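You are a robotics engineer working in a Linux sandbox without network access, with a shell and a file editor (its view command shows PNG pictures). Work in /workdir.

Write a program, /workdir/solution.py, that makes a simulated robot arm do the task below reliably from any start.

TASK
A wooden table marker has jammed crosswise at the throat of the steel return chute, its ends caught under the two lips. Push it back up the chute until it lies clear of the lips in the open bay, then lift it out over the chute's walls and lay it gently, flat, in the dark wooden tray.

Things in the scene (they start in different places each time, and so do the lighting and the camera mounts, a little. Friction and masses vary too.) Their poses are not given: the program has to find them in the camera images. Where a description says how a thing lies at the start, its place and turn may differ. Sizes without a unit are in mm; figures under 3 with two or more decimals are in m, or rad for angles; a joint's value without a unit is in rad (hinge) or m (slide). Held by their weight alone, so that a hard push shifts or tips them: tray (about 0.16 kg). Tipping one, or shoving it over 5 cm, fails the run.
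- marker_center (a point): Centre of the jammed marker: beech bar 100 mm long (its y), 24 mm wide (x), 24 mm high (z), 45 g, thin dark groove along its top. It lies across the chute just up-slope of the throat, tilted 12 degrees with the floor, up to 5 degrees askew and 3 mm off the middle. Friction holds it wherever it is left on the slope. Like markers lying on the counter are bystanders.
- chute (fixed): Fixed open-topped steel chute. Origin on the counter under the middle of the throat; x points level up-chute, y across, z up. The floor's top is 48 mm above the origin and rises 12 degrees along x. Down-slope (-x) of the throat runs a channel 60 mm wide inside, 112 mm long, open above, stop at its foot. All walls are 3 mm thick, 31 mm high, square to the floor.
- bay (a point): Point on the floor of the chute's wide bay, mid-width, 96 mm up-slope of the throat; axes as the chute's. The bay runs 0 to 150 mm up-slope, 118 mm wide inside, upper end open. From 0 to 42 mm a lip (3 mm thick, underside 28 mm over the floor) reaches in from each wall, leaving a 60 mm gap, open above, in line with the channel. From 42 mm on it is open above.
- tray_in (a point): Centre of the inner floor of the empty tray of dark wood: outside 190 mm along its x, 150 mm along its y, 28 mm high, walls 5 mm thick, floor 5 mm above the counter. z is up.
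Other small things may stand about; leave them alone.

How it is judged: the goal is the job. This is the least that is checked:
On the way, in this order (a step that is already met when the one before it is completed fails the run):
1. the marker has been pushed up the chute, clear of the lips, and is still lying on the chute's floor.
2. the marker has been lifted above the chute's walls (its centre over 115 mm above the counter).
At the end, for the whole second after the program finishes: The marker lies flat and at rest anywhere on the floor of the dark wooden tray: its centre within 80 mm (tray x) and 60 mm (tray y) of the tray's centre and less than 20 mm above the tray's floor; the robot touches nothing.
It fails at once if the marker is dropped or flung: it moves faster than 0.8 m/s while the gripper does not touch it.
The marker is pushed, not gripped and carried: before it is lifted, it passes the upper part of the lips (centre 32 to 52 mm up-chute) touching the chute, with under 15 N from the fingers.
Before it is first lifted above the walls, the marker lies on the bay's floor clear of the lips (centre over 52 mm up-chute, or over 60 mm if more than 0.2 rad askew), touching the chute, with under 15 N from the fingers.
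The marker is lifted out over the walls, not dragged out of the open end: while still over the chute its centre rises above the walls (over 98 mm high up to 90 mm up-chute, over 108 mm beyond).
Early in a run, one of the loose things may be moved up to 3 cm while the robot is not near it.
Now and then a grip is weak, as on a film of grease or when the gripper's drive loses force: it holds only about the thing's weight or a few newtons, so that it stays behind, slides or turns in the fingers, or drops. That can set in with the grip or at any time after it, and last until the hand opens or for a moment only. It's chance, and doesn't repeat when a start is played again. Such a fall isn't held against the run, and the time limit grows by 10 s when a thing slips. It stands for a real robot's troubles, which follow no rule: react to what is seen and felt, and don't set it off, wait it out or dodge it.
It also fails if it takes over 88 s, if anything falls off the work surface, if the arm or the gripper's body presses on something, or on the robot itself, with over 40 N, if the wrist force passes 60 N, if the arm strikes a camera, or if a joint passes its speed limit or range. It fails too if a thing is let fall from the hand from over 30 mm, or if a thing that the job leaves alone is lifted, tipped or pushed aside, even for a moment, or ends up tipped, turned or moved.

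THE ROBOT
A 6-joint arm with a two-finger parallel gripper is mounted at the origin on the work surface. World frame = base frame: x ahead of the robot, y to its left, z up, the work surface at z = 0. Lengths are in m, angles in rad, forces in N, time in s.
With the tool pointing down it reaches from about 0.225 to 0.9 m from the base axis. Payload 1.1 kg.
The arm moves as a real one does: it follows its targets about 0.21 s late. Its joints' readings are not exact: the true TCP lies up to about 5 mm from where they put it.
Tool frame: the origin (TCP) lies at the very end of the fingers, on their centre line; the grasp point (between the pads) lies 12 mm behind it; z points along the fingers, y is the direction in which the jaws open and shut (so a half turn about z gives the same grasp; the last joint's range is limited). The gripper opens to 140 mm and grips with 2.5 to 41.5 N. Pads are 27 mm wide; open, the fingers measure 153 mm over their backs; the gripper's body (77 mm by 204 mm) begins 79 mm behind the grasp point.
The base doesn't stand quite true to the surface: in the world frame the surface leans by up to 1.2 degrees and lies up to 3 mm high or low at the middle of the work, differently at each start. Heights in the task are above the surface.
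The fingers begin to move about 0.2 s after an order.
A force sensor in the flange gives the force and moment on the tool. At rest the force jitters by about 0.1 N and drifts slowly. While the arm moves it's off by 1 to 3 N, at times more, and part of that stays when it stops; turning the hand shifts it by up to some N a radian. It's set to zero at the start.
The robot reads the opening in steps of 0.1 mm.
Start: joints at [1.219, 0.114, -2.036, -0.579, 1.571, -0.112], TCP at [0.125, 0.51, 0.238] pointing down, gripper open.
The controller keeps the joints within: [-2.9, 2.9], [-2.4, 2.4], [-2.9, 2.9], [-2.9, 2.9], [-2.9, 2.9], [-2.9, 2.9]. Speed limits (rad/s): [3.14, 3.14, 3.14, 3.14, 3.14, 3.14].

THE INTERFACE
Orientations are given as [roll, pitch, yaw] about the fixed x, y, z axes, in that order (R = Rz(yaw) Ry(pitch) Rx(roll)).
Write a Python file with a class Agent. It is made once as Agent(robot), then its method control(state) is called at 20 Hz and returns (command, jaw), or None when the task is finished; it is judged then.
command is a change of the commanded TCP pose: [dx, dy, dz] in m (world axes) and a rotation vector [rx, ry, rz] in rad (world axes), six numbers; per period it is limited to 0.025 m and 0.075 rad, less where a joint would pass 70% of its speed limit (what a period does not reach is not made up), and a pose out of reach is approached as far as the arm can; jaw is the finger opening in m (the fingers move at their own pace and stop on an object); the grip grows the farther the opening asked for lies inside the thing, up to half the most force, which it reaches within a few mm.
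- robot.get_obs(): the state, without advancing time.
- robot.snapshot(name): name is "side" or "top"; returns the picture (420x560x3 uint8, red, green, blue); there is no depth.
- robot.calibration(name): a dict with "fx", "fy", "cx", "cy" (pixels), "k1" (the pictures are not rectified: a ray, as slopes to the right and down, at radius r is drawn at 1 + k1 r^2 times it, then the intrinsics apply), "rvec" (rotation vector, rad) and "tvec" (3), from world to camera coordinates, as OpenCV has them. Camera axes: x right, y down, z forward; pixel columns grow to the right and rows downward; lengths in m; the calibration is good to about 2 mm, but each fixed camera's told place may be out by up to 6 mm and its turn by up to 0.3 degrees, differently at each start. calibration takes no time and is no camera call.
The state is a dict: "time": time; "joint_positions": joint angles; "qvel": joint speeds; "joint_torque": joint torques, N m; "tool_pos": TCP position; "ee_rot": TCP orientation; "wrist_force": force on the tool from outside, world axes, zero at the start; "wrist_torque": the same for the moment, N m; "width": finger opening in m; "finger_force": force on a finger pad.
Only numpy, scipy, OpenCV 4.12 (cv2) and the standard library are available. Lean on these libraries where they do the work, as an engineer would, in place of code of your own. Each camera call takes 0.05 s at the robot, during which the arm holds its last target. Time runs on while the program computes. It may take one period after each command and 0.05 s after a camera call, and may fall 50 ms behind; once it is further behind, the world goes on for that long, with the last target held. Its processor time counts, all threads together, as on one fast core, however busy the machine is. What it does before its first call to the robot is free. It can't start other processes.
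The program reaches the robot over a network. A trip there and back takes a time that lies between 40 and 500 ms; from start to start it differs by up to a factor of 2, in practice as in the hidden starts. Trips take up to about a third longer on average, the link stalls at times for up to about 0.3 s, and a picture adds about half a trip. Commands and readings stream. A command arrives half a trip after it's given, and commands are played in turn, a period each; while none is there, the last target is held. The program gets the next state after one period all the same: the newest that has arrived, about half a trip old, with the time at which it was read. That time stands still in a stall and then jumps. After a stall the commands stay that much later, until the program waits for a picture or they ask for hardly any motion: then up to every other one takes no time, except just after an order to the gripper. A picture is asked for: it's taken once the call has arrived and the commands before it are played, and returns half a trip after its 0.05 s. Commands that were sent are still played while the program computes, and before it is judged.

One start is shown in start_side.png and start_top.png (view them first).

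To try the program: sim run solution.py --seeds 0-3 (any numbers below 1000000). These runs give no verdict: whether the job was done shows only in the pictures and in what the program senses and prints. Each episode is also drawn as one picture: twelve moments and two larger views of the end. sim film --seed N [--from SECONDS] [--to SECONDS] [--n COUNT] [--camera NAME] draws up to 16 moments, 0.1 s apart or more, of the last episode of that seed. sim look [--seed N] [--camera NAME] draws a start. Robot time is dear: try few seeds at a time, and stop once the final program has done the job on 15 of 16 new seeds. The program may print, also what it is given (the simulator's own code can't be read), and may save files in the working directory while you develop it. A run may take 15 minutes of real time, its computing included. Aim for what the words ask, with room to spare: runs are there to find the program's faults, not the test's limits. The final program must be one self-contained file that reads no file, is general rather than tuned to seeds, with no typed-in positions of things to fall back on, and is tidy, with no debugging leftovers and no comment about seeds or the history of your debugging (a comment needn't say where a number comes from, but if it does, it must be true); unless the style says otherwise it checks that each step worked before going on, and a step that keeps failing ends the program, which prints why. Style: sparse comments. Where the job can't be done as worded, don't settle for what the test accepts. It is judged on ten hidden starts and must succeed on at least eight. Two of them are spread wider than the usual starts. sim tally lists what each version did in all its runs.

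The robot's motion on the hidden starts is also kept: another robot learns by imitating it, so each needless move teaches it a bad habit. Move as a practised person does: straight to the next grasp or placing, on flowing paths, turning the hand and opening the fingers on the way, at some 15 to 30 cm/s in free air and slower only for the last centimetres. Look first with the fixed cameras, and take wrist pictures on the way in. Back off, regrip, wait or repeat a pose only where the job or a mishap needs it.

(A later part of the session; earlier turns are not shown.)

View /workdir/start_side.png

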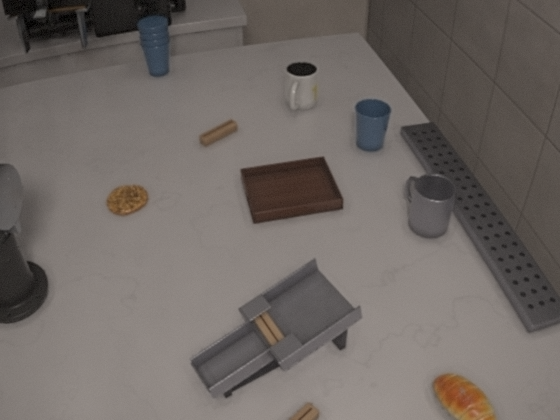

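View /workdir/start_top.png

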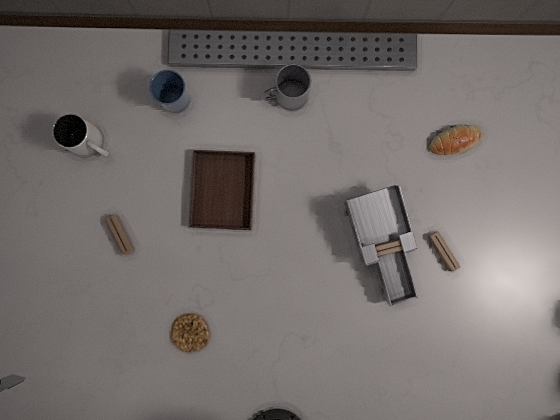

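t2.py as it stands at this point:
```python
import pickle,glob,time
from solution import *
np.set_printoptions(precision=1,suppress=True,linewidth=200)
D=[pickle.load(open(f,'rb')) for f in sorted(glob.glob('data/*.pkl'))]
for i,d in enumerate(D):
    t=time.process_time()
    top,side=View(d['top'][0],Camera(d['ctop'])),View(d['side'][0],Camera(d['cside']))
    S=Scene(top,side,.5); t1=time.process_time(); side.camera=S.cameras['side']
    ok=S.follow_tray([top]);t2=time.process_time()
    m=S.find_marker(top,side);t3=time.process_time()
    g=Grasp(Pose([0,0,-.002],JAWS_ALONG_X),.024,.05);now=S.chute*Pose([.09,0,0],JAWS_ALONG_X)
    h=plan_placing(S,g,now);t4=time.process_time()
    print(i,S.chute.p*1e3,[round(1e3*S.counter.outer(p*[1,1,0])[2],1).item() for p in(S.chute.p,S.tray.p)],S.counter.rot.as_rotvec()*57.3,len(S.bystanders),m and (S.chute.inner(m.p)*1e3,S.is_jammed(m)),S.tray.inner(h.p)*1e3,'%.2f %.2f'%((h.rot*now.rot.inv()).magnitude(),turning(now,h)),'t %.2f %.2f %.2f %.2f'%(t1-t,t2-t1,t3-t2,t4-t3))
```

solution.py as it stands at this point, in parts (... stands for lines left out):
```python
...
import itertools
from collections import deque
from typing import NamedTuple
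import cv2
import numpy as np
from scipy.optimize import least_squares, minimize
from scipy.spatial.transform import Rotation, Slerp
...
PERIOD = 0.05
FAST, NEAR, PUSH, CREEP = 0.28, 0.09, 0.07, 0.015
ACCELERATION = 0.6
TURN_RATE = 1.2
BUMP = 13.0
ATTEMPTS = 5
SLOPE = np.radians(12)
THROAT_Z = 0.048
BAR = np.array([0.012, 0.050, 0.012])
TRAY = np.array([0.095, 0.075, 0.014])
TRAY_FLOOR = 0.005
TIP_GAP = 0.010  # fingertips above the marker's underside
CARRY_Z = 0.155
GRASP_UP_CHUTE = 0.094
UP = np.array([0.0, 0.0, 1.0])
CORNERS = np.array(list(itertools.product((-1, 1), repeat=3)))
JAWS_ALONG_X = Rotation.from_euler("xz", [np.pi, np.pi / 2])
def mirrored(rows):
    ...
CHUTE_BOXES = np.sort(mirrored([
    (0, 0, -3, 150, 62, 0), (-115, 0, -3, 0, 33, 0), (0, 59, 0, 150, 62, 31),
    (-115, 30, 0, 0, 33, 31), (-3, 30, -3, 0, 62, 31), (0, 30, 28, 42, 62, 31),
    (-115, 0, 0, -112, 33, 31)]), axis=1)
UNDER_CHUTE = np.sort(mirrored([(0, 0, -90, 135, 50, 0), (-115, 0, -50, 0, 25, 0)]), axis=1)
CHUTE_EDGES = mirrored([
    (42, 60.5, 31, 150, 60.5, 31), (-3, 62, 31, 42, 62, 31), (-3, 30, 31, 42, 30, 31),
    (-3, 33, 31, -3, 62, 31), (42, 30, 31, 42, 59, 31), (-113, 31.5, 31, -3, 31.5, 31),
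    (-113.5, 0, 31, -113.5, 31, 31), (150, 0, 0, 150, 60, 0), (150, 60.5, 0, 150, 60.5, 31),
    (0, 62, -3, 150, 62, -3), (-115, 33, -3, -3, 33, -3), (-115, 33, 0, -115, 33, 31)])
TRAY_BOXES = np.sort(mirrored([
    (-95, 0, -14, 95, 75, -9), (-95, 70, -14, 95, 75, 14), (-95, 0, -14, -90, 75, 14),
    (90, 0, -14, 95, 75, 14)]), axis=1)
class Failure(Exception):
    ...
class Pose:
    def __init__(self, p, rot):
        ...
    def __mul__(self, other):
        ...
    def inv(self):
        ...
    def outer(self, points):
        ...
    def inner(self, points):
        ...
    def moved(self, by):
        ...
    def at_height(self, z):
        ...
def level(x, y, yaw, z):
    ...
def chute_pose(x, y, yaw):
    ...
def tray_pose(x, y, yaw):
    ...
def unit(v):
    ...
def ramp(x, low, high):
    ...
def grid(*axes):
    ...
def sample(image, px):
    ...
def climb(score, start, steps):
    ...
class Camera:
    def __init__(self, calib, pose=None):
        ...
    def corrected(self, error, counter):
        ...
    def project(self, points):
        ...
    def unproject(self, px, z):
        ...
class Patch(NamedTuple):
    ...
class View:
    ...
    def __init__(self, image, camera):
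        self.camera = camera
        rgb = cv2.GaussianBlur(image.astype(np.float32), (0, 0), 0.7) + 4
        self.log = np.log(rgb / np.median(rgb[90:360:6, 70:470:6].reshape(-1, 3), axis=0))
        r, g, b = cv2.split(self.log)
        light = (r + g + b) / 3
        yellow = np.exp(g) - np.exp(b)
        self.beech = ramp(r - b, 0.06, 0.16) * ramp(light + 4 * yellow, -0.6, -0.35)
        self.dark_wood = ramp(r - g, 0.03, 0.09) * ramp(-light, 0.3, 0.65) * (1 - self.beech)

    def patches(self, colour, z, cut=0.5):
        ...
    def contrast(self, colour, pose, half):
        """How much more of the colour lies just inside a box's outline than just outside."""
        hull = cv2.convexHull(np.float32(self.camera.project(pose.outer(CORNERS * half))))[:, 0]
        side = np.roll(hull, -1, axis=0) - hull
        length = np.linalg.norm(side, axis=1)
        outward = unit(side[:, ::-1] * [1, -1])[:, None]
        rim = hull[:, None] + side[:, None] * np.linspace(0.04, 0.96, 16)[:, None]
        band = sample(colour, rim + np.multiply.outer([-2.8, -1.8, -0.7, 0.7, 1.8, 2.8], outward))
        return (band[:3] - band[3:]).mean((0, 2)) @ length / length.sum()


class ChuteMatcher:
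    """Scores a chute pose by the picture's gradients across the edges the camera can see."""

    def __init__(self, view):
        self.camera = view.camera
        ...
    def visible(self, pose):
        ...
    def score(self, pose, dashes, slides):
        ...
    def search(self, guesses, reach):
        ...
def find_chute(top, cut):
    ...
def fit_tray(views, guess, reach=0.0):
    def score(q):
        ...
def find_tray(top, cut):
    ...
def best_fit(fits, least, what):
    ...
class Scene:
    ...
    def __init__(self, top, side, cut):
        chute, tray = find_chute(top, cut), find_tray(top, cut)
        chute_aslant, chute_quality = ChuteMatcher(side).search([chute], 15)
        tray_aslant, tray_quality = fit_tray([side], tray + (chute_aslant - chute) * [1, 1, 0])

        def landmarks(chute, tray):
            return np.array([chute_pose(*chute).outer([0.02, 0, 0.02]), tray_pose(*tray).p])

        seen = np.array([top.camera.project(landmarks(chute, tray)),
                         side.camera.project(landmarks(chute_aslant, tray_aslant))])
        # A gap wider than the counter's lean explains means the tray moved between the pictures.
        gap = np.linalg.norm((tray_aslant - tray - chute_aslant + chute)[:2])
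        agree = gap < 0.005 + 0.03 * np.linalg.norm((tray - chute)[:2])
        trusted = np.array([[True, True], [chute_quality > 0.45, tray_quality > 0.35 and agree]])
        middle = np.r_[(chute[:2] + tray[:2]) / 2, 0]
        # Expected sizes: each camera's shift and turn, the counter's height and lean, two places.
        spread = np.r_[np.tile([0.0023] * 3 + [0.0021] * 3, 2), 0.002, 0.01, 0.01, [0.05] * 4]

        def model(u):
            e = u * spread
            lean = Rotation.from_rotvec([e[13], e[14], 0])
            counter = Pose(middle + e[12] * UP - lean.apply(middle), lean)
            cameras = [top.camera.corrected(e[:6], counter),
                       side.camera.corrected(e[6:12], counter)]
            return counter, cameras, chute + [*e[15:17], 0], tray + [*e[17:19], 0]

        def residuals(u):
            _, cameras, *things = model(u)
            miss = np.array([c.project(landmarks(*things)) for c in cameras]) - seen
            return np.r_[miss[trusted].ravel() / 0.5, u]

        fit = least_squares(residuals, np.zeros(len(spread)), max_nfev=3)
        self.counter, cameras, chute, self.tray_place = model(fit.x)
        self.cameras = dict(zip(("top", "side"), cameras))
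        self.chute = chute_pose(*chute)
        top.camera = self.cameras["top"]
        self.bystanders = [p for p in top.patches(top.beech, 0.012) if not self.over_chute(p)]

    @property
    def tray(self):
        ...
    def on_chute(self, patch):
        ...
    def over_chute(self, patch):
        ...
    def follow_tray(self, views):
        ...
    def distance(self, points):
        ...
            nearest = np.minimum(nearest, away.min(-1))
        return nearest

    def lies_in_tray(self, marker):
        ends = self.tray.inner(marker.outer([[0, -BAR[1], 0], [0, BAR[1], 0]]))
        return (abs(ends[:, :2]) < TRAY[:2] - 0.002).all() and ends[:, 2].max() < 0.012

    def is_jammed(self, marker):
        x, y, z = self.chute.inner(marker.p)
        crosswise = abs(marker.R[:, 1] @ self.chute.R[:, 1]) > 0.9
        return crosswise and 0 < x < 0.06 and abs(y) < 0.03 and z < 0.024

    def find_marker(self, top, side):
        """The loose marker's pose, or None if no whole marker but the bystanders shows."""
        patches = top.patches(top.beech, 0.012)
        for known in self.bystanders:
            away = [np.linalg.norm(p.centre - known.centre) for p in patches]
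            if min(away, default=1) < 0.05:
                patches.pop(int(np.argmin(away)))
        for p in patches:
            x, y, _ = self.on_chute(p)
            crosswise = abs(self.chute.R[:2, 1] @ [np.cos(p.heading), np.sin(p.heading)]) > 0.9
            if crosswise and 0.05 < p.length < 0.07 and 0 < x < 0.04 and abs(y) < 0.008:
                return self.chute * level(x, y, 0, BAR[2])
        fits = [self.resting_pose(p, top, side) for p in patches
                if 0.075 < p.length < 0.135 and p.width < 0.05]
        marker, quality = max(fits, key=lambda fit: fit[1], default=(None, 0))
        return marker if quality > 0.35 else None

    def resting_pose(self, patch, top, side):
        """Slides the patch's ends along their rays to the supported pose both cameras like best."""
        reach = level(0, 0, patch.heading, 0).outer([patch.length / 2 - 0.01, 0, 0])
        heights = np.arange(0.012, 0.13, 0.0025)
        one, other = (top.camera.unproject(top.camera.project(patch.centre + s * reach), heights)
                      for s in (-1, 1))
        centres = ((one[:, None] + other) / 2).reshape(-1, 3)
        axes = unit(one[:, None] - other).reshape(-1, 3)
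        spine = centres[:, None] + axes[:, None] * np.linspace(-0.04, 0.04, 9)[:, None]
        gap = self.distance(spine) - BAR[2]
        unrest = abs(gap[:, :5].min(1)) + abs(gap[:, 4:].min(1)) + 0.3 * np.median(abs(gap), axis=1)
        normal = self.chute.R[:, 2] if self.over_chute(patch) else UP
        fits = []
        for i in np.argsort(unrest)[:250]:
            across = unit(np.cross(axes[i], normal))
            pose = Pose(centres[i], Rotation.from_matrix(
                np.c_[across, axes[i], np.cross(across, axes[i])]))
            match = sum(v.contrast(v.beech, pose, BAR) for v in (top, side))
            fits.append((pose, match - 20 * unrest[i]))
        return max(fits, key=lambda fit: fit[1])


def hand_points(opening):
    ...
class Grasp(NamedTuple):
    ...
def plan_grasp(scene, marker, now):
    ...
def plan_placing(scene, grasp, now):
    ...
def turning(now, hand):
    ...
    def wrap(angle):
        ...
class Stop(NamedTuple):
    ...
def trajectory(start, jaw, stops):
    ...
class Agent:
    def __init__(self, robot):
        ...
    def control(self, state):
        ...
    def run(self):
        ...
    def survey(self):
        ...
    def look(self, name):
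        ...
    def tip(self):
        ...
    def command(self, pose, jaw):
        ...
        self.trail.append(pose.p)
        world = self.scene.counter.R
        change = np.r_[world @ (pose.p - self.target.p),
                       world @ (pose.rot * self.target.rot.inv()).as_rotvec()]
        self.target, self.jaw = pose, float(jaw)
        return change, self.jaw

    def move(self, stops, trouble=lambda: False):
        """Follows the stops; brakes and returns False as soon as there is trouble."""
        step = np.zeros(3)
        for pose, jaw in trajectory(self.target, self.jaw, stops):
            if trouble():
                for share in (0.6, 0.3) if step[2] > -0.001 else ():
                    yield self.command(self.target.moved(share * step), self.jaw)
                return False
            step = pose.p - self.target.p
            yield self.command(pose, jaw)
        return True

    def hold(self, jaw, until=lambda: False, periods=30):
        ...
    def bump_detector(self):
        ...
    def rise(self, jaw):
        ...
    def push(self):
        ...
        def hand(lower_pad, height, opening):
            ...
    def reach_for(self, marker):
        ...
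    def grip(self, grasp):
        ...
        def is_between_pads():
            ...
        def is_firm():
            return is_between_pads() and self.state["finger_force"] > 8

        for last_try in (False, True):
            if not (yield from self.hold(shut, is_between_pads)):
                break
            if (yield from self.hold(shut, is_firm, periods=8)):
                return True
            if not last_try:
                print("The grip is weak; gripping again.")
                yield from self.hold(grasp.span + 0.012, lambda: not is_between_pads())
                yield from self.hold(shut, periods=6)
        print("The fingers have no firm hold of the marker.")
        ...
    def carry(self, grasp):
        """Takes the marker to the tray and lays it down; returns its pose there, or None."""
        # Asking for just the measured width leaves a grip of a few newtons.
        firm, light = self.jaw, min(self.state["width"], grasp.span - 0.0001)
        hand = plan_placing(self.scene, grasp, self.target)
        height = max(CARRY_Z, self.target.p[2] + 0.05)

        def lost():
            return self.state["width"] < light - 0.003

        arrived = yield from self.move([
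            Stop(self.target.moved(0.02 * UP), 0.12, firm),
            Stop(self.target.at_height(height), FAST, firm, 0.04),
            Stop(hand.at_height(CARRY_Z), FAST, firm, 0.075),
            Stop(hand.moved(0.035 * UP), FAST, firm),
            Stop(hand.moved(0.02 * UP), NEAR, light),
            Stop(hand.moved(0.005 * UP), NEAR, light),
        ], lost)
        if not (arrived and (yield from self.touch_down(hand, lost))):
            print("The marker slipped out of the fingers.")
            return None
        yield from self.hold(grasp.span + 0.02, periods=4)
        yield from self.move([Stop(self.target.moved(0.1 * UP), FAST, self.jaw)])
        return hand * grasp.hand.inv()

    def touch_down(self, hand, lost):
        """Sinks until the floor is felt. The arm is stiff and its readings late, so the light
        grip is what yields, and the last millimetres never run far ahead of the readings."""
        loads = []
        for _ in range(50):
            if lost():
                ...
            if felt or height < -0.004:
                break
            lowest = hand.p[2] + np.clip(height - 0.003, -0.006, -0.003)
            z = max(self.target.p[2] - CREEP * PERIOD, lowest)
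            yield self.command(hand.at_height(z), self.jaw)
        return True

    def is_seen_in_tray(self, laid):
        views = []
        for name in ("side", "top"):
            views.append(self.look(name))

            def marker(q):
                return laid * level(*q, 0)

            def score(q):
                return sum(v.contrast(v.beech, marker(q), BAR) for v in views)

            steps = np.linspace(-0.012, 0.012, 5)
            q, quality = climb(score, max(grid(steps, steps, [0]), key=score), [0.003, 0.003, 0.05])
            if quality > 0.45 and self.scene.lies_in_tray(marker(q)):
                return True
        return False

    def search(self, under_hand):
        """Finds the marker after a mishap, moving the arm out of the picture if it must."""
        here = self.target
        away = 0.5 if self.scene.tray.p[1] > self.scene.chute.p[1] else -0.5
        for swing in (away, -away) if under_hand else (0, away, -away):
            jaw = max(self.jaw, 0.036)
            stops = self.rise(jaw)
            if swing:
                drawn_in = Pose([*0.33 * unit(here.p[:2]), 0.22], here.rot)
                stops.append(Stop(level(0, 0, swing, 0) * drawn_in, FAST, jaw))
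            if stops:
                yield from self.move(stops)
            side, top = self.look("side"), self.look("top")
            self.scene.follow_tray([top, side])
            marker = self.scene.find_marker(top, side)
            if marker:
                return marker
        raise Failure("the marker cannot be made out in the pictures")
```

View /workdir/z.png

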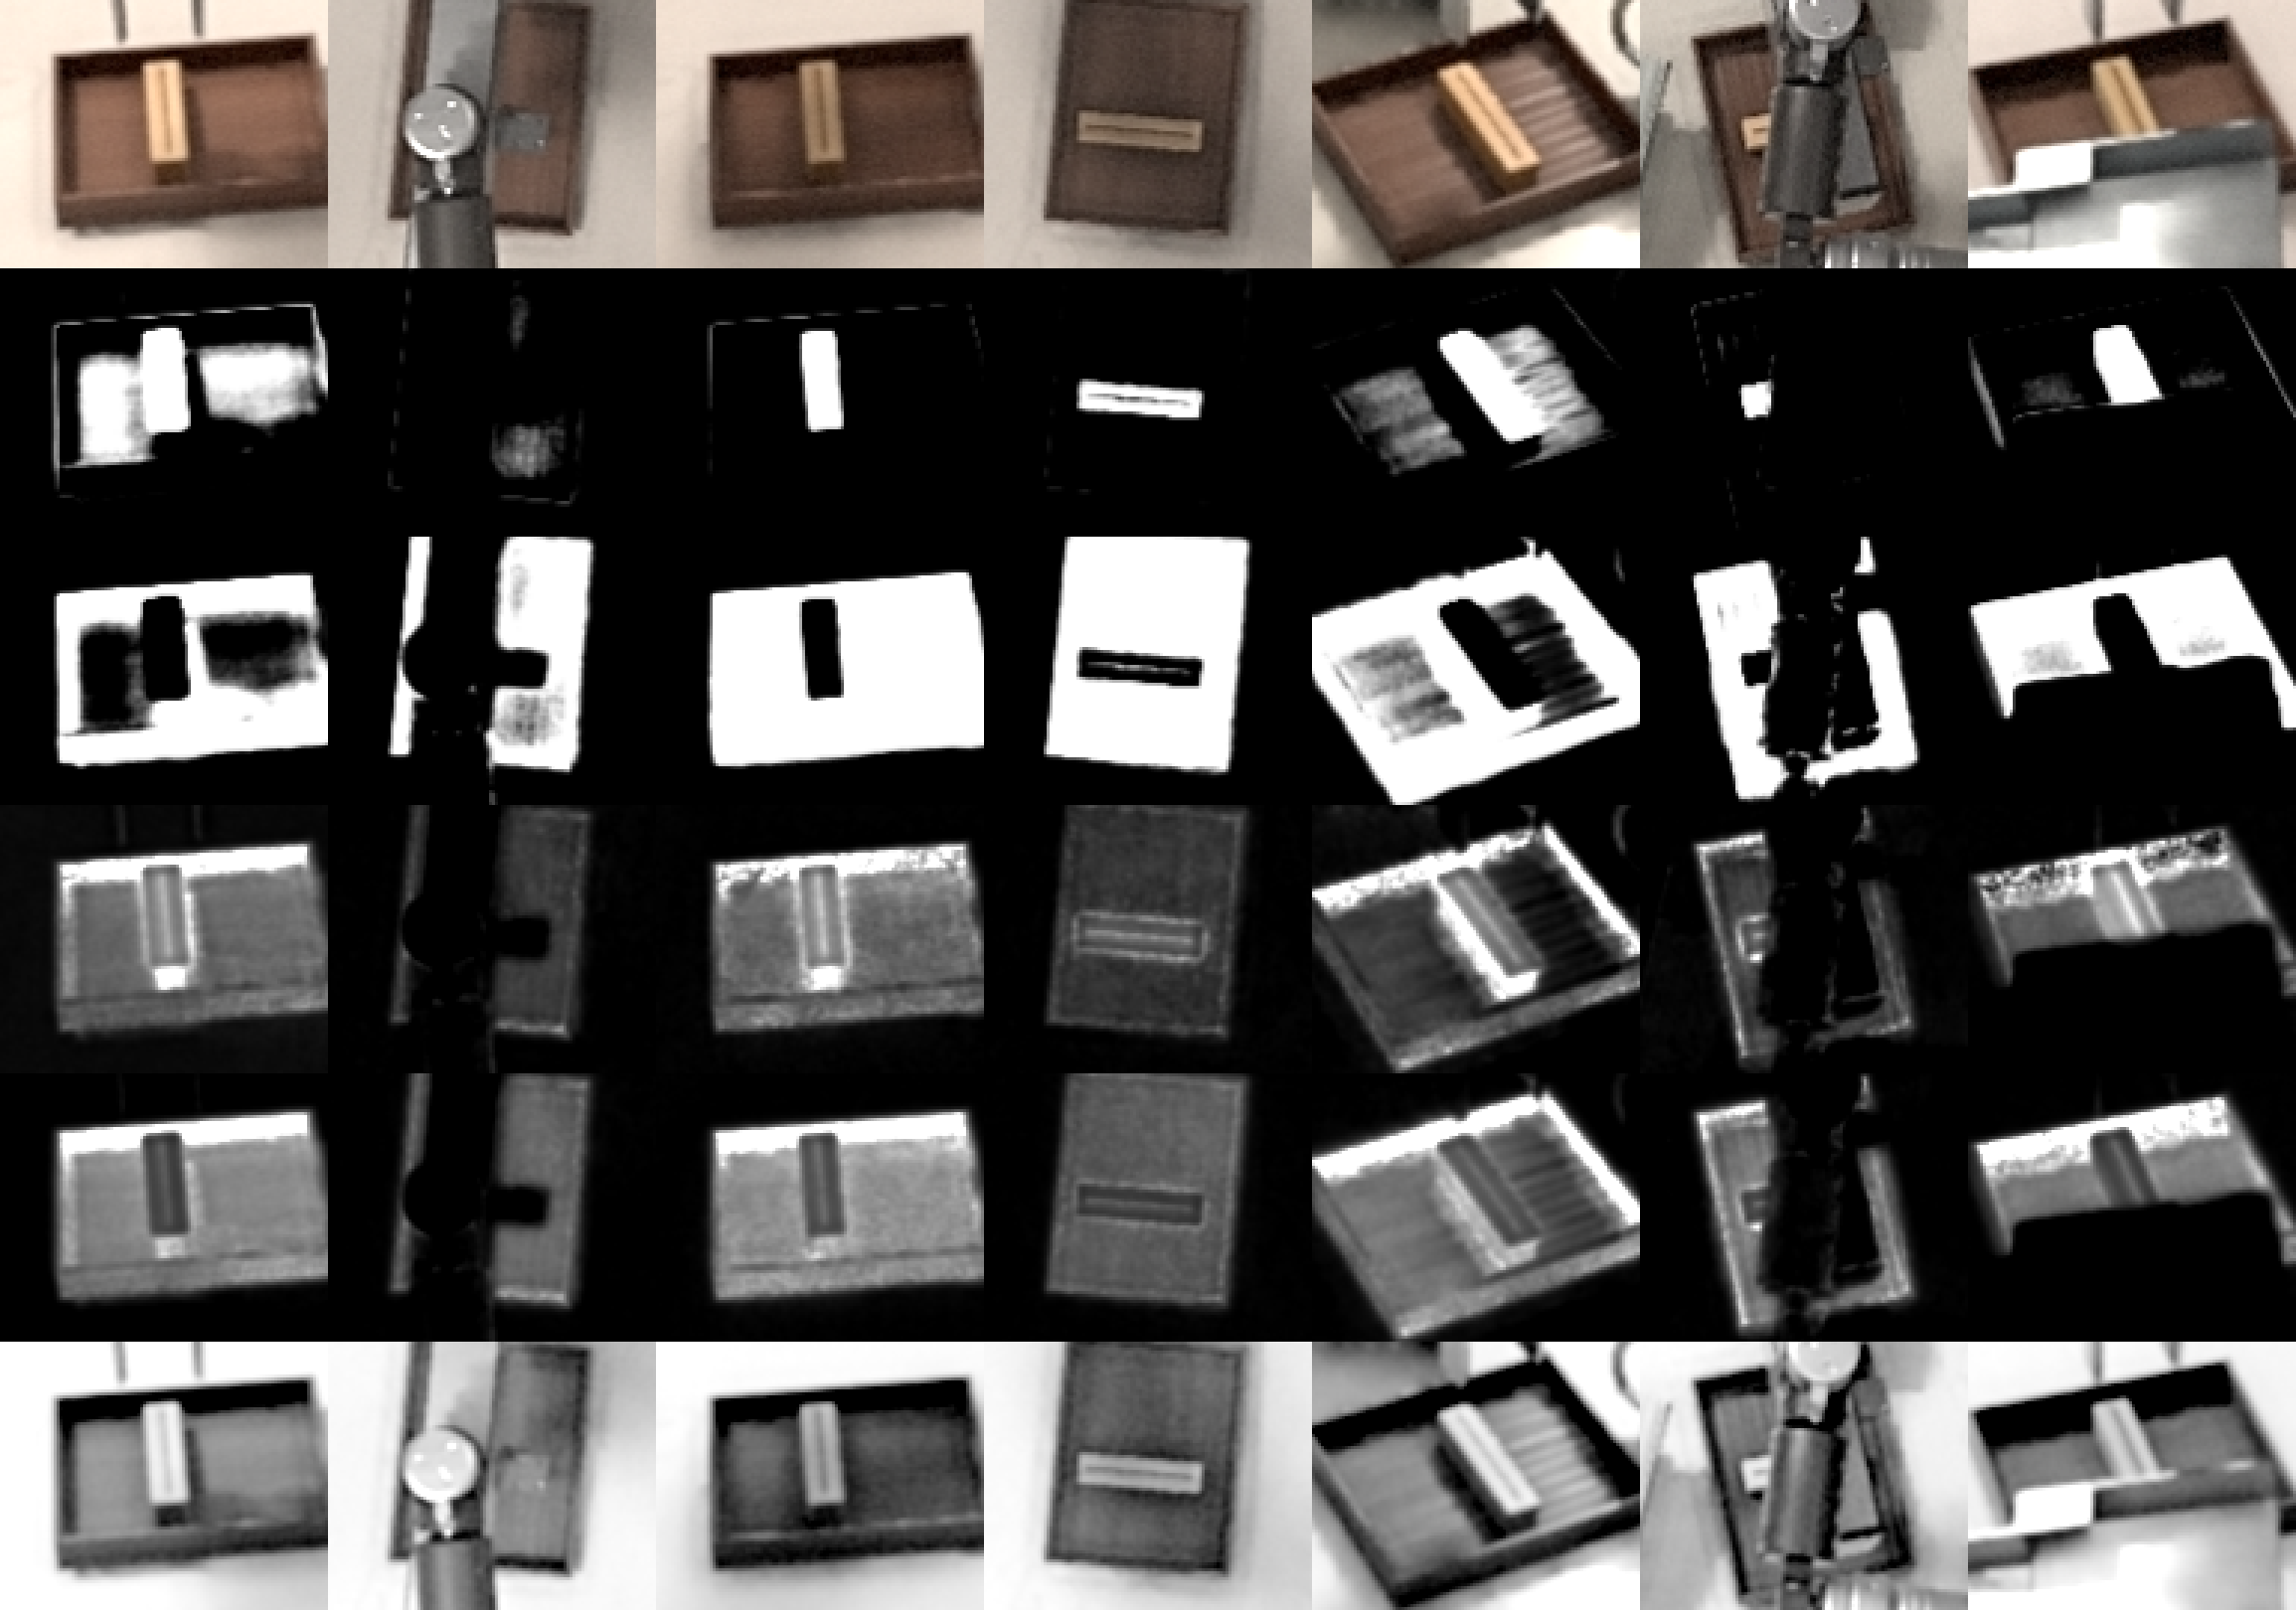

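```bash
cd /workdir; python3 - <<'E'
s=open('solution.py').read()
def rep(a,b):
    global s
    assert s.count(a)==1,a
    s=s.replace(a,b)
rep('''        yellow = np.exp(g) - np.exp(b)
        self.beech = ramp(r - b, 0.06, 0.16) * ramp(light + 4 * yellow, -0.6, -0.35)
        self.dark_wood = ramp(r - g, 0.03, 0.09) * ramp(-light, 0.3, 0.65) * (1 - self.beech)
''','''        self.wood = ramp(r - b, 0.06, 0.16)
        self.blond = light + 4 * (np.exp(g) - np.exp(b))
        self.beech = self.wood * ramp(self.blond, -0.6, -0.35)
        self.dark_wood = ramp(r - g, 0.03, 0.09) * ramp(-light, 0.3, 0.65) * (1 - self.beech)

    def allow_for_tray(self, tray):
        """Within the tray, beech is the wood that is clearly blonder than the tray's floor."""
        floor = self.camera.project(tray.outer(
            grid(np.linspace(-0.07, 0.07, 12), np.linspace(-0.05, 0.05, 9), [-0.009])))
        shades = sample(self.blond, floor)[sample(self.wood, floor) > 0.5]
        if len(shades) > 10:
            hull = cv2.convexHull(np.int32(self.camera.project(tray.outer(CORNERS * TRAY)).round()))
            inside = cv2.fillConvexPoly(np.zeros(self.wood.shape, np.uint8), hull, 1) > 0
            blonder = ramp(self.blond - np.median(shades), 0.25, 0.5)
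            self.beech = np.where(inside, self.wood * blonder, self.beech)
''')
rep('''        return (band[:3] - band[3:]).mean((0, 2)) @ length / length.sum()
''','''        return (band[:3] - band[3:]).mean((0, 2)) @ length / length.sum()

    def marker_match(self, marker):
        """In poor light only the marker's top face shows as beech."""
        top_face = marker.moved(BAR[2] * marker.R[:, 2])
        return max(self.contrast(self.beech, marker, BAR),
                   self.contrast(self.beech, top_face, BAR * [1, 1, 0]))
''')
rep('''            match = sum(v.contrast(v.beech, pose, BAR) for v in (top, side))
            fits.append((pose, match - 20 * unrest[i]))
''','''            match = top.marker_match(pose) + side.marker_match(pose)
            fits.append((pose, match - 10 * unrest[i] - 1500 * unrest[i] ** 2))
''')
rep('np.argsort(unrest)[:250]','np.argsort(unrest)[:150]')
rep('''        patches = top.patches(top.beech, 0.012)
        for known''','''        for view in (top, side):
            view.allow_for_tray(self.tray)
        patches = top.patches(top.beech, 0.012)
        for known''')
rep(s[s.index('    def is_seen_in_tray'):s.index('    def search(self, under')],'''    def is_seen_in_tray(self, laid):
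        return any(self.scene.shows_in_tray(self.look(name), laid) for name in ("side", "top"))

''')
rep('''    def is_jammed''','''    def shows_in_tray(self, view, laid):
        def score(q):
            return view.marker_match(laid * level(*q, 0))

        view.allow_for_tray(self.tray)
        steps = np.linspace(-0.012, 0.012, 5)
        q, quality = climb(score, max(grid(steps, steps, [0]), key=score), [0.003, 0.003, 0.05])
        return quality > 0.45 and self.lies_in_tray(laid * level(*q, 0))

    def is_jammed''')
rep('''            if not last_try:
                print("The grip is weak; gripping again.")
                yield from self.hold(grasp.span + 0.012, lambda: not is_between_pads())
                yield from self.hold(shut, periods=6)
''','''            if last_try or not is_between_pads():
                break
            print("The grip is weak; gripping again.")
            yield from self.hold(grasp.span + 0.012, lambda: not is_between_pads())
            yield from self.hold(shut, periods=6)
''')
rep(s[s.index('        # Asking for just'):s.index('        if not (arrived')],'''        firm = self.jaw
        hand = plan_placing(self.scene, grasp, self.target)
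        height = max(CARRY_Z, self.target.p[2] + 0.05)

        def lost():
            return self.state["width"] < grasp.span - 0.003

        def ease(pose, _):
            """Near the floor, asks for just the measured width: a grip of a few newtons."""
            is_time = self.jaw == firm and np.linalg.norm(pose.p - hand.p) < 0.022
            return self.state["width"] if is_time else self.jaw

        arrived = yield from self.move([
            Stop(self.target.moved(0.02 * UP), 0.12, firm),
            Stop(self.target.at_height(height), FAST, firm, 0.04),
            Stop(hand.at_height(CARRY_Z), FAST, firm, 0.075),
            Stop(hand.moved(0.035 * UP), FAST, firm),
            Stop(hand.moved(0.005 * UP), NEAR, firm),
        ], lost, ease)
''')
rep('def move(self, stops, trouble=lambda: False):','def move(self, stops, trouble=lambda: False, opening=lambda pose, jaw: jaw):')
rep('''            yield self.command(pose, jaw)
        return True''','''            yield self.command(pose, opening(pose, jaw))
        return True''')
open('solution.py','w').write(s)
E
cat > t4.py <<'E'
import pickle,sys,glob,os,solution
from solution import *
np.set_printoptions(precision=1,suppress=True,linewidth=200)
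oc=solution.climb;Q=[0]
def cl(*a):
    r=oc(*a);Q[0]=r[1];return r
solution.climb=cl
for f in sorted(glob.glob('logs/r*'),key=os.path.getmtime):
    log,pics=pickle.load(open(f,'rb'))
    S=Scene(*[View(p[1],Camera(p[2])) for p in pics[:2]],.5)
    V=[View(p[1],S.cameras[p[0]]) for p in pics]
    S.follow_tray([V[2]]); print(f,''.join(p[0][0] for p in pics))
    for i in range(3,min(len(pics),10)):
        t=pics[i][3]['time']; l=[x for x in log if 'touch_down' in x[0] and x[1]['time']<t]
        if l and t-l[-1][1]['time']<3.2:
            R=Rotation.from_euler('xyz',l[-1][1]['ee_rot']); yaw=(R*JAWS_ALONG_X.inv()).as_euler('xyz')[2]
            if l[-1][3]>.05: yaw+=np.pi/2
            laid=level(*l[-1][2][:2],yaw,.017)
            r=S.shows_in_tray(V[i],laid);q=Q[0]
            S.shows_in_tray(V[i],laid*level(.045,0,0,0))
            print('   verify',pics[i][0],r,'%.2f (45mm off: %.2f)'%(q,Q[0]),S.tray.inner(laid.p)*1e3)
        if pics[i][0]=='top' and pics[i-1][0]=='side':
            m=S.find_marker(View(pics[i][1],S.cameras['top']),View(pics[i-1][1],S.cameras['side']))
            print('   find',m and (S.tray.inner(m.p)*1e3,S.chute.inner(m.p)*1e3,m.R[:,1]*100,bool(S.lies_in_tray(m))))
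E
python3 t4.py
```

```text
logs/r607139386.pkl tsts
   verify side True 0.79 (45mm off: 0.00) [0. 0. 3.]
logs/r687328692.pkl tsts
   verify side True 0.92 (45mm off: 0.00) [0. 0. 3.]
logs/r606387358.pkl tsts
   verify side True 0.92 (45mm off: 0.00) [0. 0. 3.]
logs/r613457836.pkl tststts
   find (array([ 92.3, 226.5,  65.5]), array([97.1,  4. , 11.6]), array([-34. , -94.1,  -0. ]), False)
   verify side True 0.67 (45mm off: 0.00) [0. 0. 3.]
logs/r436189811.pkl tststststtsttsttsttst
   verify side False 0.51 (45mm off: 0.00) [-0. 50.  3.]
   verify top False 0.29 (45mm off: 0.00) [-0. 50.  3.]
   find None
   verify side False 0.51 (45mm off: 0.00) [-0. 50.  3.]
   find None
   find (array([-1.7, 44.6, 18. ]), array([ -5.8, 260.4, -15.1]), array([ -2.9, -93.9,  34.2]), False)
logs/r614028413.pkl tstststts
   verify side False 0.00 (45mm off: 0.75) [  83.3 -449.9    3. ]
   verify top False 0.68 (45mm off: 0.00) [  83.3 -449.9    3. ]
   find (array([  82.5, -438.6,   81.8]), array([96.1, 23.6, 28.4]), array([ 15.9, -92.3, -34.9]), False)
   verify side False 0.00 (45mm off: 0.44) [  83.3 -449.9    3. ]
   verify top False 0.68 (45mm off: 0.00) [  83.3 -449.9    3. ]
   find (array([  82.5, -438.6,   81.8]), array([96.1, 23.6, 28.4]), array([ 15.9, -92.3, -34.9]), False)
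   verify side True 0.78 (45mm off: 0.00) [0. 0. 3.]
logs/r610514553.pkl tst
logs/r647258928.pkl tststststst
   verify side False 0.00 (45mm off: 0.00) [ 20. -95.   3.]
   verify top False 0.00 (45mm off: 0.00) [ 20. -95.   3.]
   find None
   verify side False 0.00 (45mm off: 0.00) [ 20. -95.   3.]
   verify top False 0.00 (45mm off: 0.00) [ 20. -95.   3.]
   find None
   find None
logs/r991656474.pkl tstststtss
   verify side False 0.50 (45mm off: 0.00) [ 0. 50.  3.]
   verify top False 0.28 (45mm off: 0.00) [ 0. 50.  3.]
   find None
   find (array([-1.6, 43.6, 15.5]), array([ -6.4, 261.5, -17.6]), array([ -2.7, -95.4,  29.8]), False)
   verify side True 0.88 (45mm off: 0.00) [0. 0. 3.]
logs/r687509819.pkl tstststts
   verify side False 0.47 (45mm off: 0.00) [ 78.8 256.7   3. ]
   verify top False 0.26 (45mm off: 0.00) [ 78.8 256.7   3. ]
   find None
   find (array([ 78. , 257.9,  80.5]), array([17.5,  0.8, 43.8]), array([-12.4, -99.2,   0. ]), False)
   verify side True 0.71 (45mm off: 0.00) [0. 0. 3.]
logs/r678302658.pkl tstststts
   verify side False 0.63 (45mm off: 0.00) [-122.   -0.    3.]
   verify top False 0.51 (45mm off: 0.00) [-122.   -0.    3.]
   find (array([-120.1,  -15.4,   -2. ]), array([-350.6,  348.4,   37.7]), array([  4.6, -99.9,   0. ]), False)
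   find (array([-123.3,   -1. ,   -2. ]), array([-358.4,  360.8,   39.4]), array([ 16.1, -98.7,   0. ]), False)
   verify side True 0.75 (45mm off: 0.48) [0. 0. 3.]
logs/r159113602.pkl tstststts
   verify side False 0.80 (45mm off: 0.07) [   0. -160.    3.]
   verify top False 0.26 (45mm off: 0.00) [   0. -160.    3.]
   find None
   find (array([  -1.6, -158.3,    0.5]), array([-46.7, -90.5, -24.3]), array([ 51.1, -85.8,  -6. ]), False)
   verify side True 0.81 (45mm off: 0.00) [0. 0. 3.]
logs/r567016545.pkl tsts
   verify side True 0.51 (45mm off: 0.00) [0. 0. 3.]
logs/r514820547.pkl tsts
   verify side True 0.64 (45mm off: 0.00) [0. 0. 3.]
logs/r500958899.pkl tsts
   verify side True 0.92 (45mm off: 0.00) [0. 0. 3.]
logs/r830412333.pkl tstst
   verify side True 0.89 (45mm off: 0.89) [0. 0. 3.]
   verify top False 0.25 (45mm off: 0.00) [0. 0. 3.]
   find None
logs/r102298250.pkl tsts
   verify side True 0.91 (45mm off: 0.00) [-20.  -0.   3.]
logs/r972020595.pkl tstststtst
   verify side True 0.93 (45mm off: 0.00) [20. -0.  3.]
   verify top False 0.00 (45mm off: 0.00) [20. -0.  3.]
   find None
   find (array([18.4, -5.7, 16.8]), array([-90.9, 272. ,   1.7]), array([ -5.9, -96.3,  26.4]), False)
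   find (array([18.3, -6.4, 23. ]), array([-89.6, 272.7,   7.8]), array([ -4.9, -91.7,  39.6]), False)
```

```bash
cd /workdir; python3 - <<'E'
s=open('solution.py').read()
def rep(a,b):
    global s
    assert s.count(a)==1,a
    s=s.replace(a,b)
rep('''        self.bystanders = [p for p in top.patches(top.beech, 0.012) if not self.over_chute(p)]
''','''        self.bystanders = [p for p in top.patches(top.beech, 0.012) if not self.over_chute(p)
                           and (abs(self.tray.inner(p.centre)[:2]) > TRAY[:2] + 0.008).any()]
''')
rep('def find_marker(self, top, side):','def find_marker(self, top, side, shortest):')
rep('if 0.075 < p.length < 0.135','if shortest < p.length < 0.135')
rep('''            marker = self.scene.find_marker(top, side)
''','''            # With the arm still over it, a marker that looks short is probably part hidden.
            marker = self.scene.find_marker(top, side, 0.075 if swing else 0.095)
''')
open('solution.py','w').write(s)
E
sed -i "s/S.cameras\['side'\]))/S.cameras['side']),.075)/; s/print('   find',m and/print('   find',[round(p.length*1e3) for p in V[i].patches(V[i].beech,.012) if m and np.linalg.norm((p.centre-m.p)[:2])<.04],m and/" t4.py; python3 t4.py | grep -v verify; sed -i 's/find_marker(top,side)/find_marker(top,side,.075)/' t2.py; python3 t2.py | grep -c True_;  python3 t2.py | sed 's/.*\] \([0-9]\) (array.*/\1/' | tr '\n' ' '
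```

```text
logs/r607139386.pkl tsts
logs/r687328692.pkl tsts
logs/r606387358.pkl tsts
logs/r613457836.pkl tststts
   find [103] (array([ 92.3, 226.5,  65.5]), array([97.1,  4. , 11.6]), array([-34. , -94.1,  -0. ]), False)
logs/r436189811.pkl tststststtsttsttsttst
   find [] None
   find [] None
   find [103] (array([-1.7, 44.6, 18. ]), array([ -5.8, 260.4, -15.1]), array([ -2.9, -93.9,  34.2]), False)
logs/r614028413.pkl tstststts
   find [105] (array([  82.5, -438.6,   81.8]), array([96.1, 23.6, 28.4]), array([ 15.9, -92.3, -34.9]), False)
   find [105] (array([  82.5, -438.6,   81.8]), array([96.1, 23.6, 28.4]), array([ 15.9, -92.3, -34.9]), False)
logs/r610514553.pkl tst
logs/r647258928.pkl tststststst
   find [] None
   find [] None
   find [] None
logs/r991656474.pkl tstststtss
   find [] None
   find [101] (array([-1.6, 43.6, 15.5]), array([ -6.4, 261.5, -17.6]), array([ -2.7, -95.4,  29.8]), False)
logs/r687509819.pkl tstststts
   find [] None
   find [108] (array([ 78. , 257.9,  80.5]), array([17.5,  0.8, 43.8]), array([-12.4, -99.2,   0. ]), False)
logs/r678302658.pkl tstststts
   find [77] (array([-120.1,  -15.4,   -2. ]), array([-350.6,  348.4,   37.7]), array([  4.6, -99.9,   0. ]), False)
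   find [107] (array([-123.3,   -1. ,   -2. ]), array([-358.4,  360.8,   39.4]), array([ 16.1, -98.7,   0. ]), False)
logs/r159113602.pkl tstststts
   find [] None
   find [104] (array([  -1.6, -158.3,    0.5]), array([-46.7, -90.5, -24.3]), array([ 51.1, -85.8,  -6. ]), False)
logs/r567016545.pkl tsts
logs/r514820547.pkl tsts
logs/r500958899.pkl tsts
logs/r830412333.pkl tstst
   find [] None
logs/r102298250.pkl tsts
logs/r972020595.pkl tstststtst
   find [] None
   find [101] (array([18.2, -6.5,  3. ]), array([-93.7, 272.8, -11.8]), array([ -5.7, -99.8,   0. ]), True)
   find [102] (array([18. , -7.6,  3. ]), array([-93.6, 273.8, -11.8]), array([ -4.8, -99.9,   0. ]), True)
56
4 5 4 3 3 4 3 4 4 5 5 4 4 4 5 4 4 4 4 4 4 4 5 4 4 4 4 3 4 4 5 4 4 4 4 4 4 4 4 3 4 3 5 3 2 4 4 4 4 4 3 5 4 4 4 5
```

```bash
cd /workdir; sim run solution.py --seeds 2000-2007 | grep -v 'printed:'
```

```text
seed 2000: ran (14.93 s, 0.1 s of it while the program computed)
  peaks (forces smoothed over 0.04 s; joint_speed as a share of its limit): {'wrist_N': 12.43, 'joint_speed': 0.28}
    The marker lies in the tray.
seed 2001: ran (15.22 s, 0.06 s of it while the program computed)
  peaks (forces smoothed over 0.04 s; joint_speed as a share of its limit): {'wrist_N': 1.07, 'joint_speed': 0.39}
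    The marker lies in the tray.
seed 2002: ran (14.76 s, 0.17 s of it while the program computed)
  peaks (forces smoothed over 0.04 s; joint_speed as a share of its limit): {'wrist_N': 13.51, 'joint_speed': 0.26}
    The marker lies in the tray.
seed 2003: ran (14.81 s, 0.08 s of it while the program computed)
  peaks (forces smoothed over 0.04 s; joint_speed as a share of its limit): {'wrist_N': 4.95, 'joint_speed': 0.37}
    The marker lies in the tray.
seed 2004: ran (14.23 s, 0.08 s of it while the program computed)
  peaks (forces smoothed over 0.04 s; joint_speed as a share of its limit): {'wrist_N': 12.79, 'joint_speed': 0.35}
    The marker lies in the tray.
seed 2005: ran (12.47 s, 0.07 s of it while the program computed)
  peaks (forces smoothed over 0.04 s; joint_speed as a share of its limit): {'wrist_N': 10.01, 'joint_speed': 0.34}
    The marker lies in the tray.
seed 2006: ran (13.08 s, 0.12 s of it while the program computed)
  peaks (forces smoothed over 0.04 s; joint_speed as a share of its limit): {'wrist_N': 6.5, 'joint_speed': 0.2}
    The marker lies in the tray.
seed 2007: ran (13.1 s, 0.11 s of it while the program computed)
  peaks (forces smoothed over 0.04 s; joint_speed as a share of its limit): {'wrist_N': 6.53, 'joint_speed': 0.34}
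    The marker lies in the tray.
seed 2000 drawn, picture: /workdir/pics/film_94_2000.png
seed 2001 drawn, picture: /workdir/pics/film_94_2001.png
seed 2002 drawn, picture: /workdir/pics/film_94_2002.png
seed 2003 drawn, picture: /workdir/pics/film_94_2003.png
seed 2004 drawn, picture: /workdir/pics/film_94_2004.png
seed 2005 drawn, picture: /workdir/pics/film_94_2005.png
seed 2006 drawn, picture: /workdir/pics/film_94_2006.png
seed 2007 drawn, picture: /workdir/pics/film_94_2007.png
8 run
```

```bash
cd /workdir; sim run solution.py --seeds 2008-2015 | grep -v 'printed:'; sim tally | tail -1; python3 - <<'E'
import cv2,glob,numpy as np
T=[]
for s in range(2000,2016):
    im=cv2.imread(glob.glob('pics/film_*_%d.png'%s)[-1])[675:,600:]; im=cv2.resize(im,(540,405)); cv2.putText(im,str(s),(5,395),0,.8,(0,255,0),2);T.append(im)
cv2.imwrite('z.png',np.vstack([np.hstack(T[i:i+4]) for i in range(0,16,4)]))
E
```

View /workdir/z.png

```text
seed 2008: ran (13.88 s, 0.1 s of it while the program computed)
  peaks (forces smoothed over 0.04 s; joint_speed as a share of its limit): {'wrist_N': 20.74, 'joint_speed': 0.23}
    The marker lies in the tray.
seed 2009: ran (13.07 s, 0.08 s of it while the program computed)
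  peaks (forces smoothed over 0.04 s; joint_speed as a share of its limit): {'wrist_N': 15.46, 'joint_speed': 0.25}
    The marker lies in the tray.
seed 2010: ran (13.06 s, 0.07 s of it while the program computed)
  peaks (forces smoothed over 0.04 s; joint_speed as a share of its limit): {'wrist_N': 12.47, 'joint_speed': 0.31}
    The marker lies in the tray.
seed 2011: ran (13.86 s, 0.09 s of it while the program computed)
  peaks (forces smoothed over 0.04 s; joint_speed as a share of its limit): {'wrist_N': 18.95, 'joint_speed': 0.27}
    The marker lies in the tray.
seed 2012: ran (12.56 s, 0.08 s of it while the program computed)
  peaks (forces smoothed over 0.04 s; joint_speed as a share of its limit): {'wrist_N': 13.9, 'joint_speed': 0.2}
    The marker lies in the tray.
seed 2013: ran (12.82 s, 0.08 s of it while the program computed)
  peaks (forces smoothed over 0.04 s; joint_speed as a share of its limit): {'wrist_N': 15.42, 'joint_speed': 0.34}
    The marker lies in the tray.
seed 2014: ran (12.89 s, 0.09 s of it while the program computed)
  peaks (forces smoothed over 0.04 s; joint_speed as a share of its limit): {'wrist_N': 6.11, 'joint_speed': 0.23}
    The marker lies in the tray.
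seed 2015: ran (15.33 s, 0.09 s of it while the program computed)
  peaks (forces smoothed over 0.04 s; joint_speed as a share of its limit): {'wrist_N': 9.32, 'joint_speed': 0.32}
    The marker lies in the tray.
seed 2008 drawn, picture: /workdir/pics/film_102_2008.png
seed 2009 drawn, picture: /workdir/pics/film_102_2009.png
seed 2010 drawn, picture: /workdir/pics/film_102_2010.png
seed 2011 drawn, picture: /workdir/pics/film_102_2011.png
seed 2012 drawn, picture: /workdir/pics/film_102_2012.png
seed 2013 drawn, picture: /workdir/pics/film_102_2013.png
seed 2014 drawn, picture: /workdir/pics/film_102_2014.png
seed 2015 drawn, picture: /workdir/pics/film_102_2015.png
8 run
version 17, solution.py as it stands: 16 runs, on seeds 2000-2015; peak wrist force 21 N, highest fall 0 mm, largest shift of a thing to be left alone 0 mm
```

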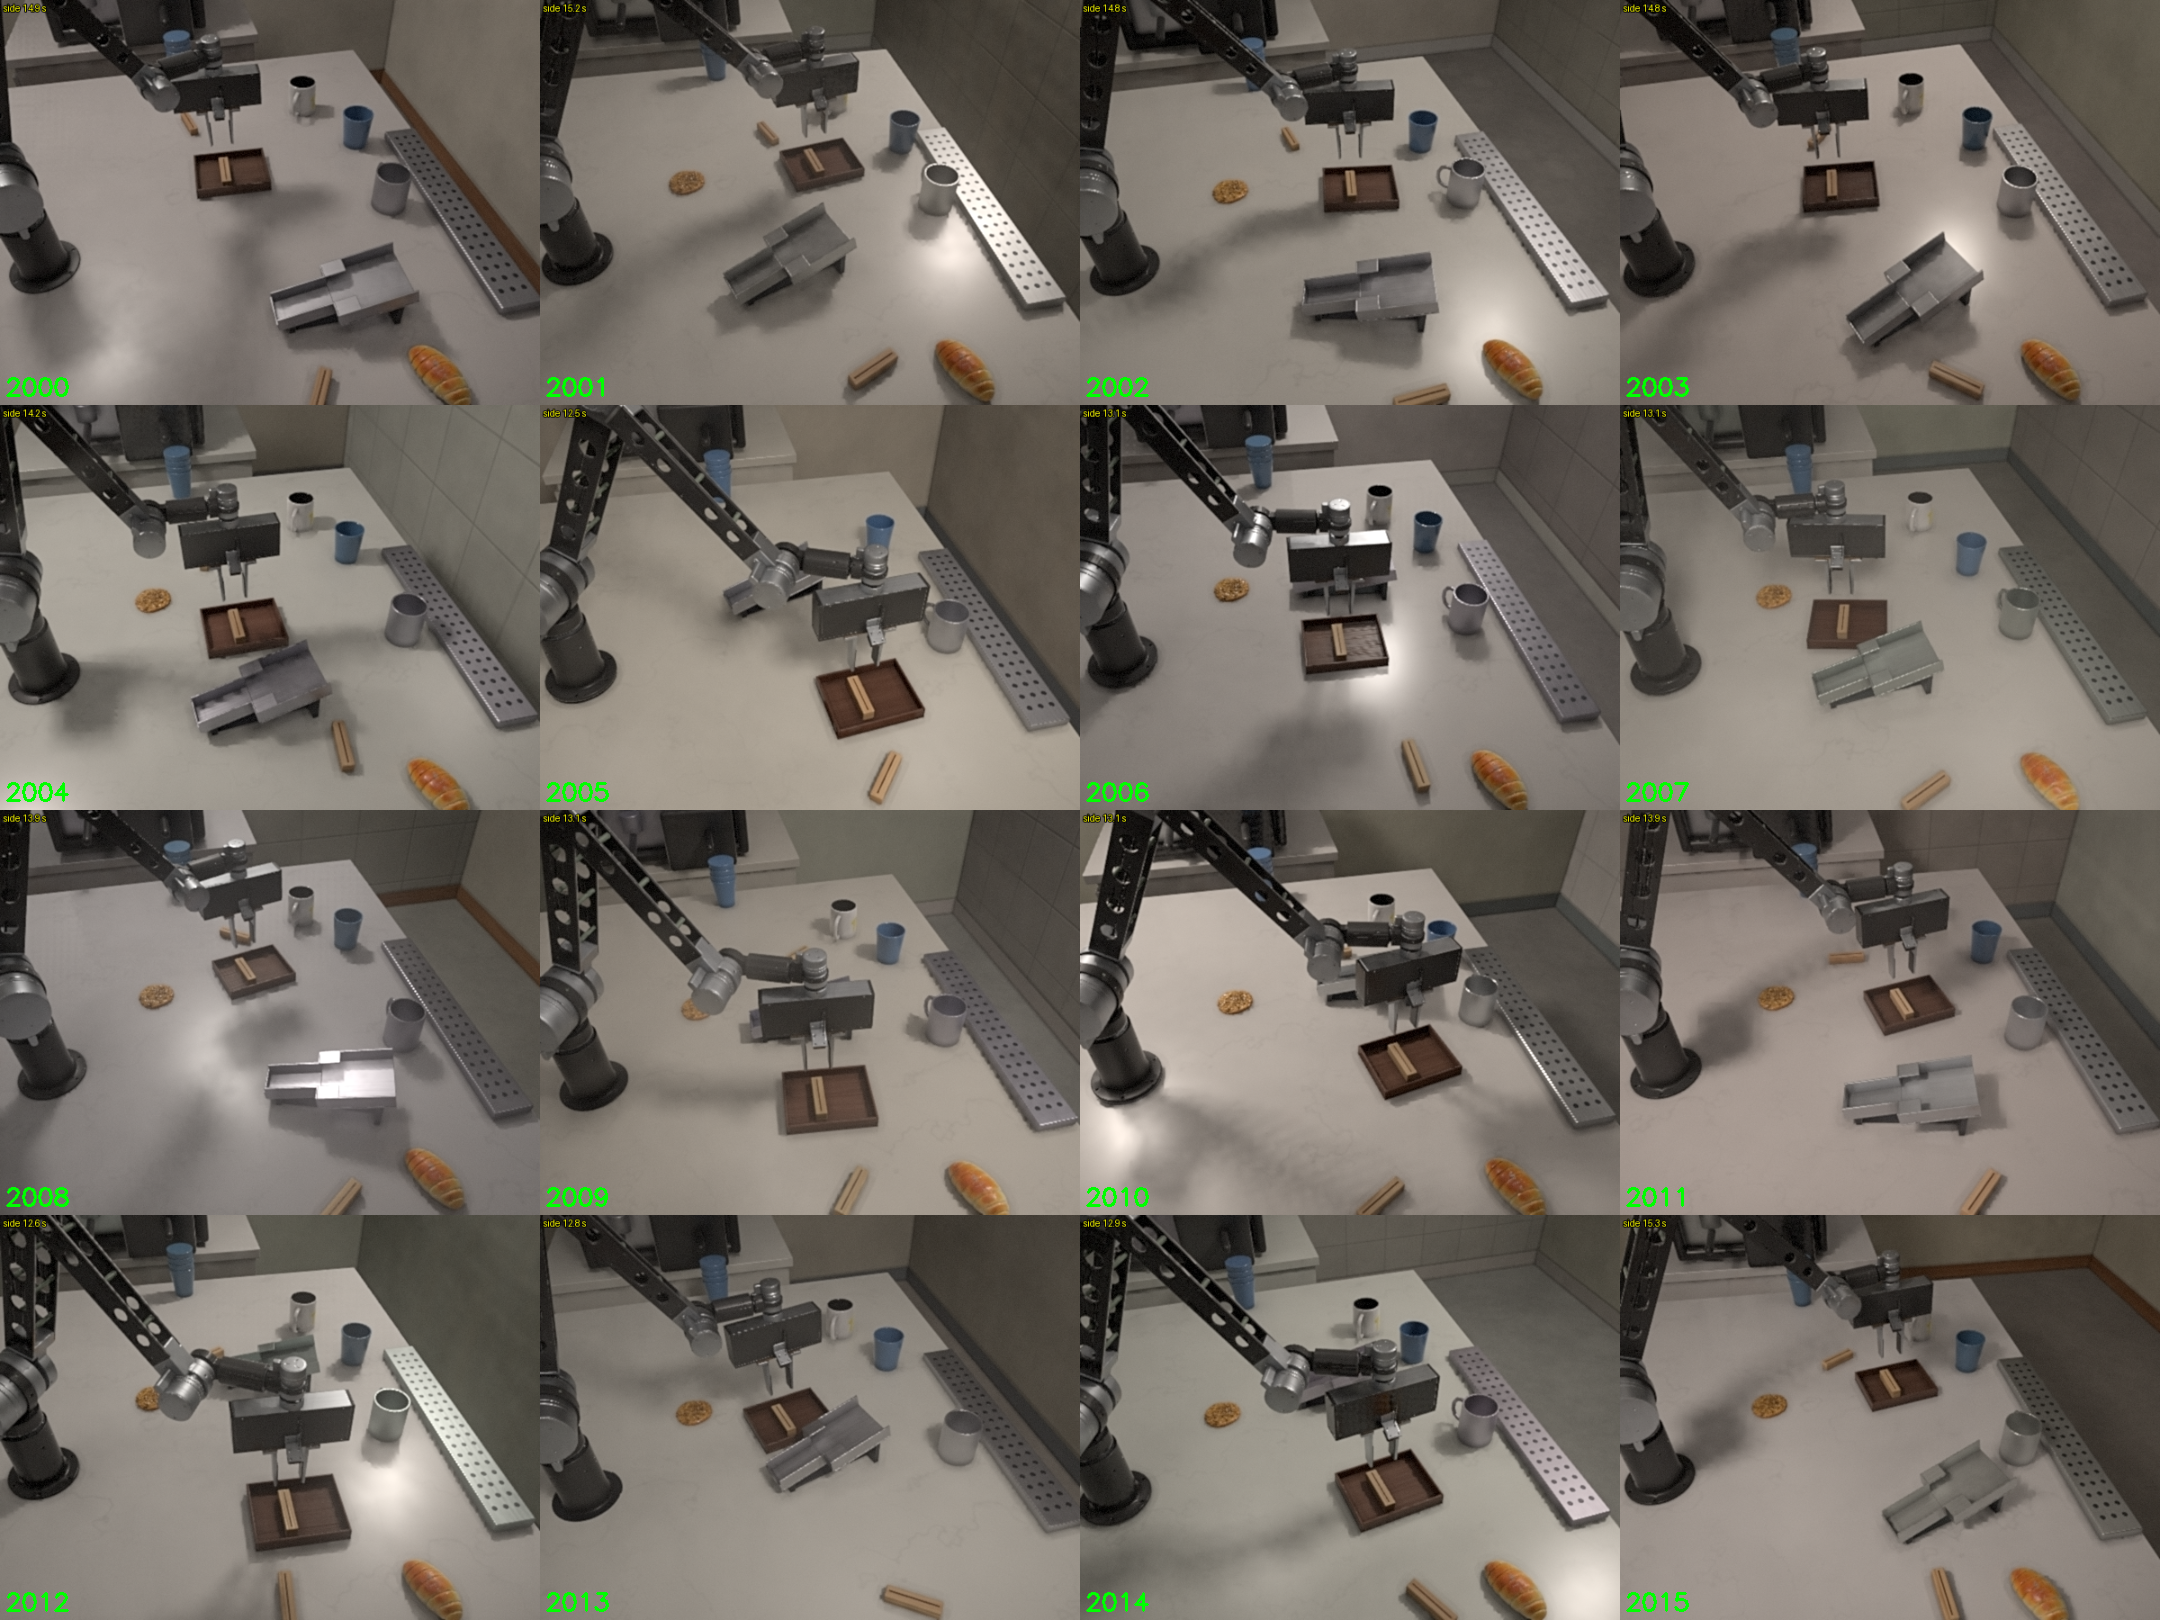

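```bash
cd /workdir; cat > t5.py <<'E'
import pickle,numpy as np,solution as S
log,pics=pickle.load(open('logs/r613457836.pkl','rb'))
class R:
    i=0
    def snapshot(s,n):
        while pics[s.i][0]!=n: s.i+=1
        s.i+=1; return pics[s.i-1][1]
    def calibration(s,n): return [p[2] for p in pics if p[0]==n][0]
a=S.Agent(R()); st=dict(log[0][1]); st['tool_pos']=st['tool_pos'].copy(); closes=0; shut=False
for k in range(2000):
    c=a.control(dict(st))
    if c is None: break
    assert np.linalg.norm(c[0][:3])<.025 and np.linalg.norm(c[0][3:])<.075
    st['tool_pos']=st['tool_pos']+c[0][:3]; j=c[1]
    if j<.024 and not shut: closes+=1
    shut=j<.024
    gone=closes==2 and st['tool_pos'][2]>.1
    st['width']=j if gone else max(j,.0239); st['finger_force']=(3 if closes==1 else 20)*(shut and not gone)
print(k*.05,closes)
E
python3 t5.py; grep -n -i 'seed\|debug\|pickle\|open(' solution.py; wc -l solution.py; mkdir -p scratch; mv grab.py mont.py z.py z.png m_*.png vis.py t?.py exp?.py l.py c.py dev*.py stage.py looks.txt data logs scratch/; ls; sim tally | tail -1
```

```text
The grip is weak; gripping again.
The marker slipped out of the fingers.
The marker lies in the tray.
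11.4 3
733 solution.py
pics
scratch
solution.py
start_side.png
start_top.png
version 17, solution.py as it stands: 16 runs, on seeds 2000-2015; peak wrist force 21 N, highest fall 0 mm, largest shift of a thing to be left alone 0 mm
```

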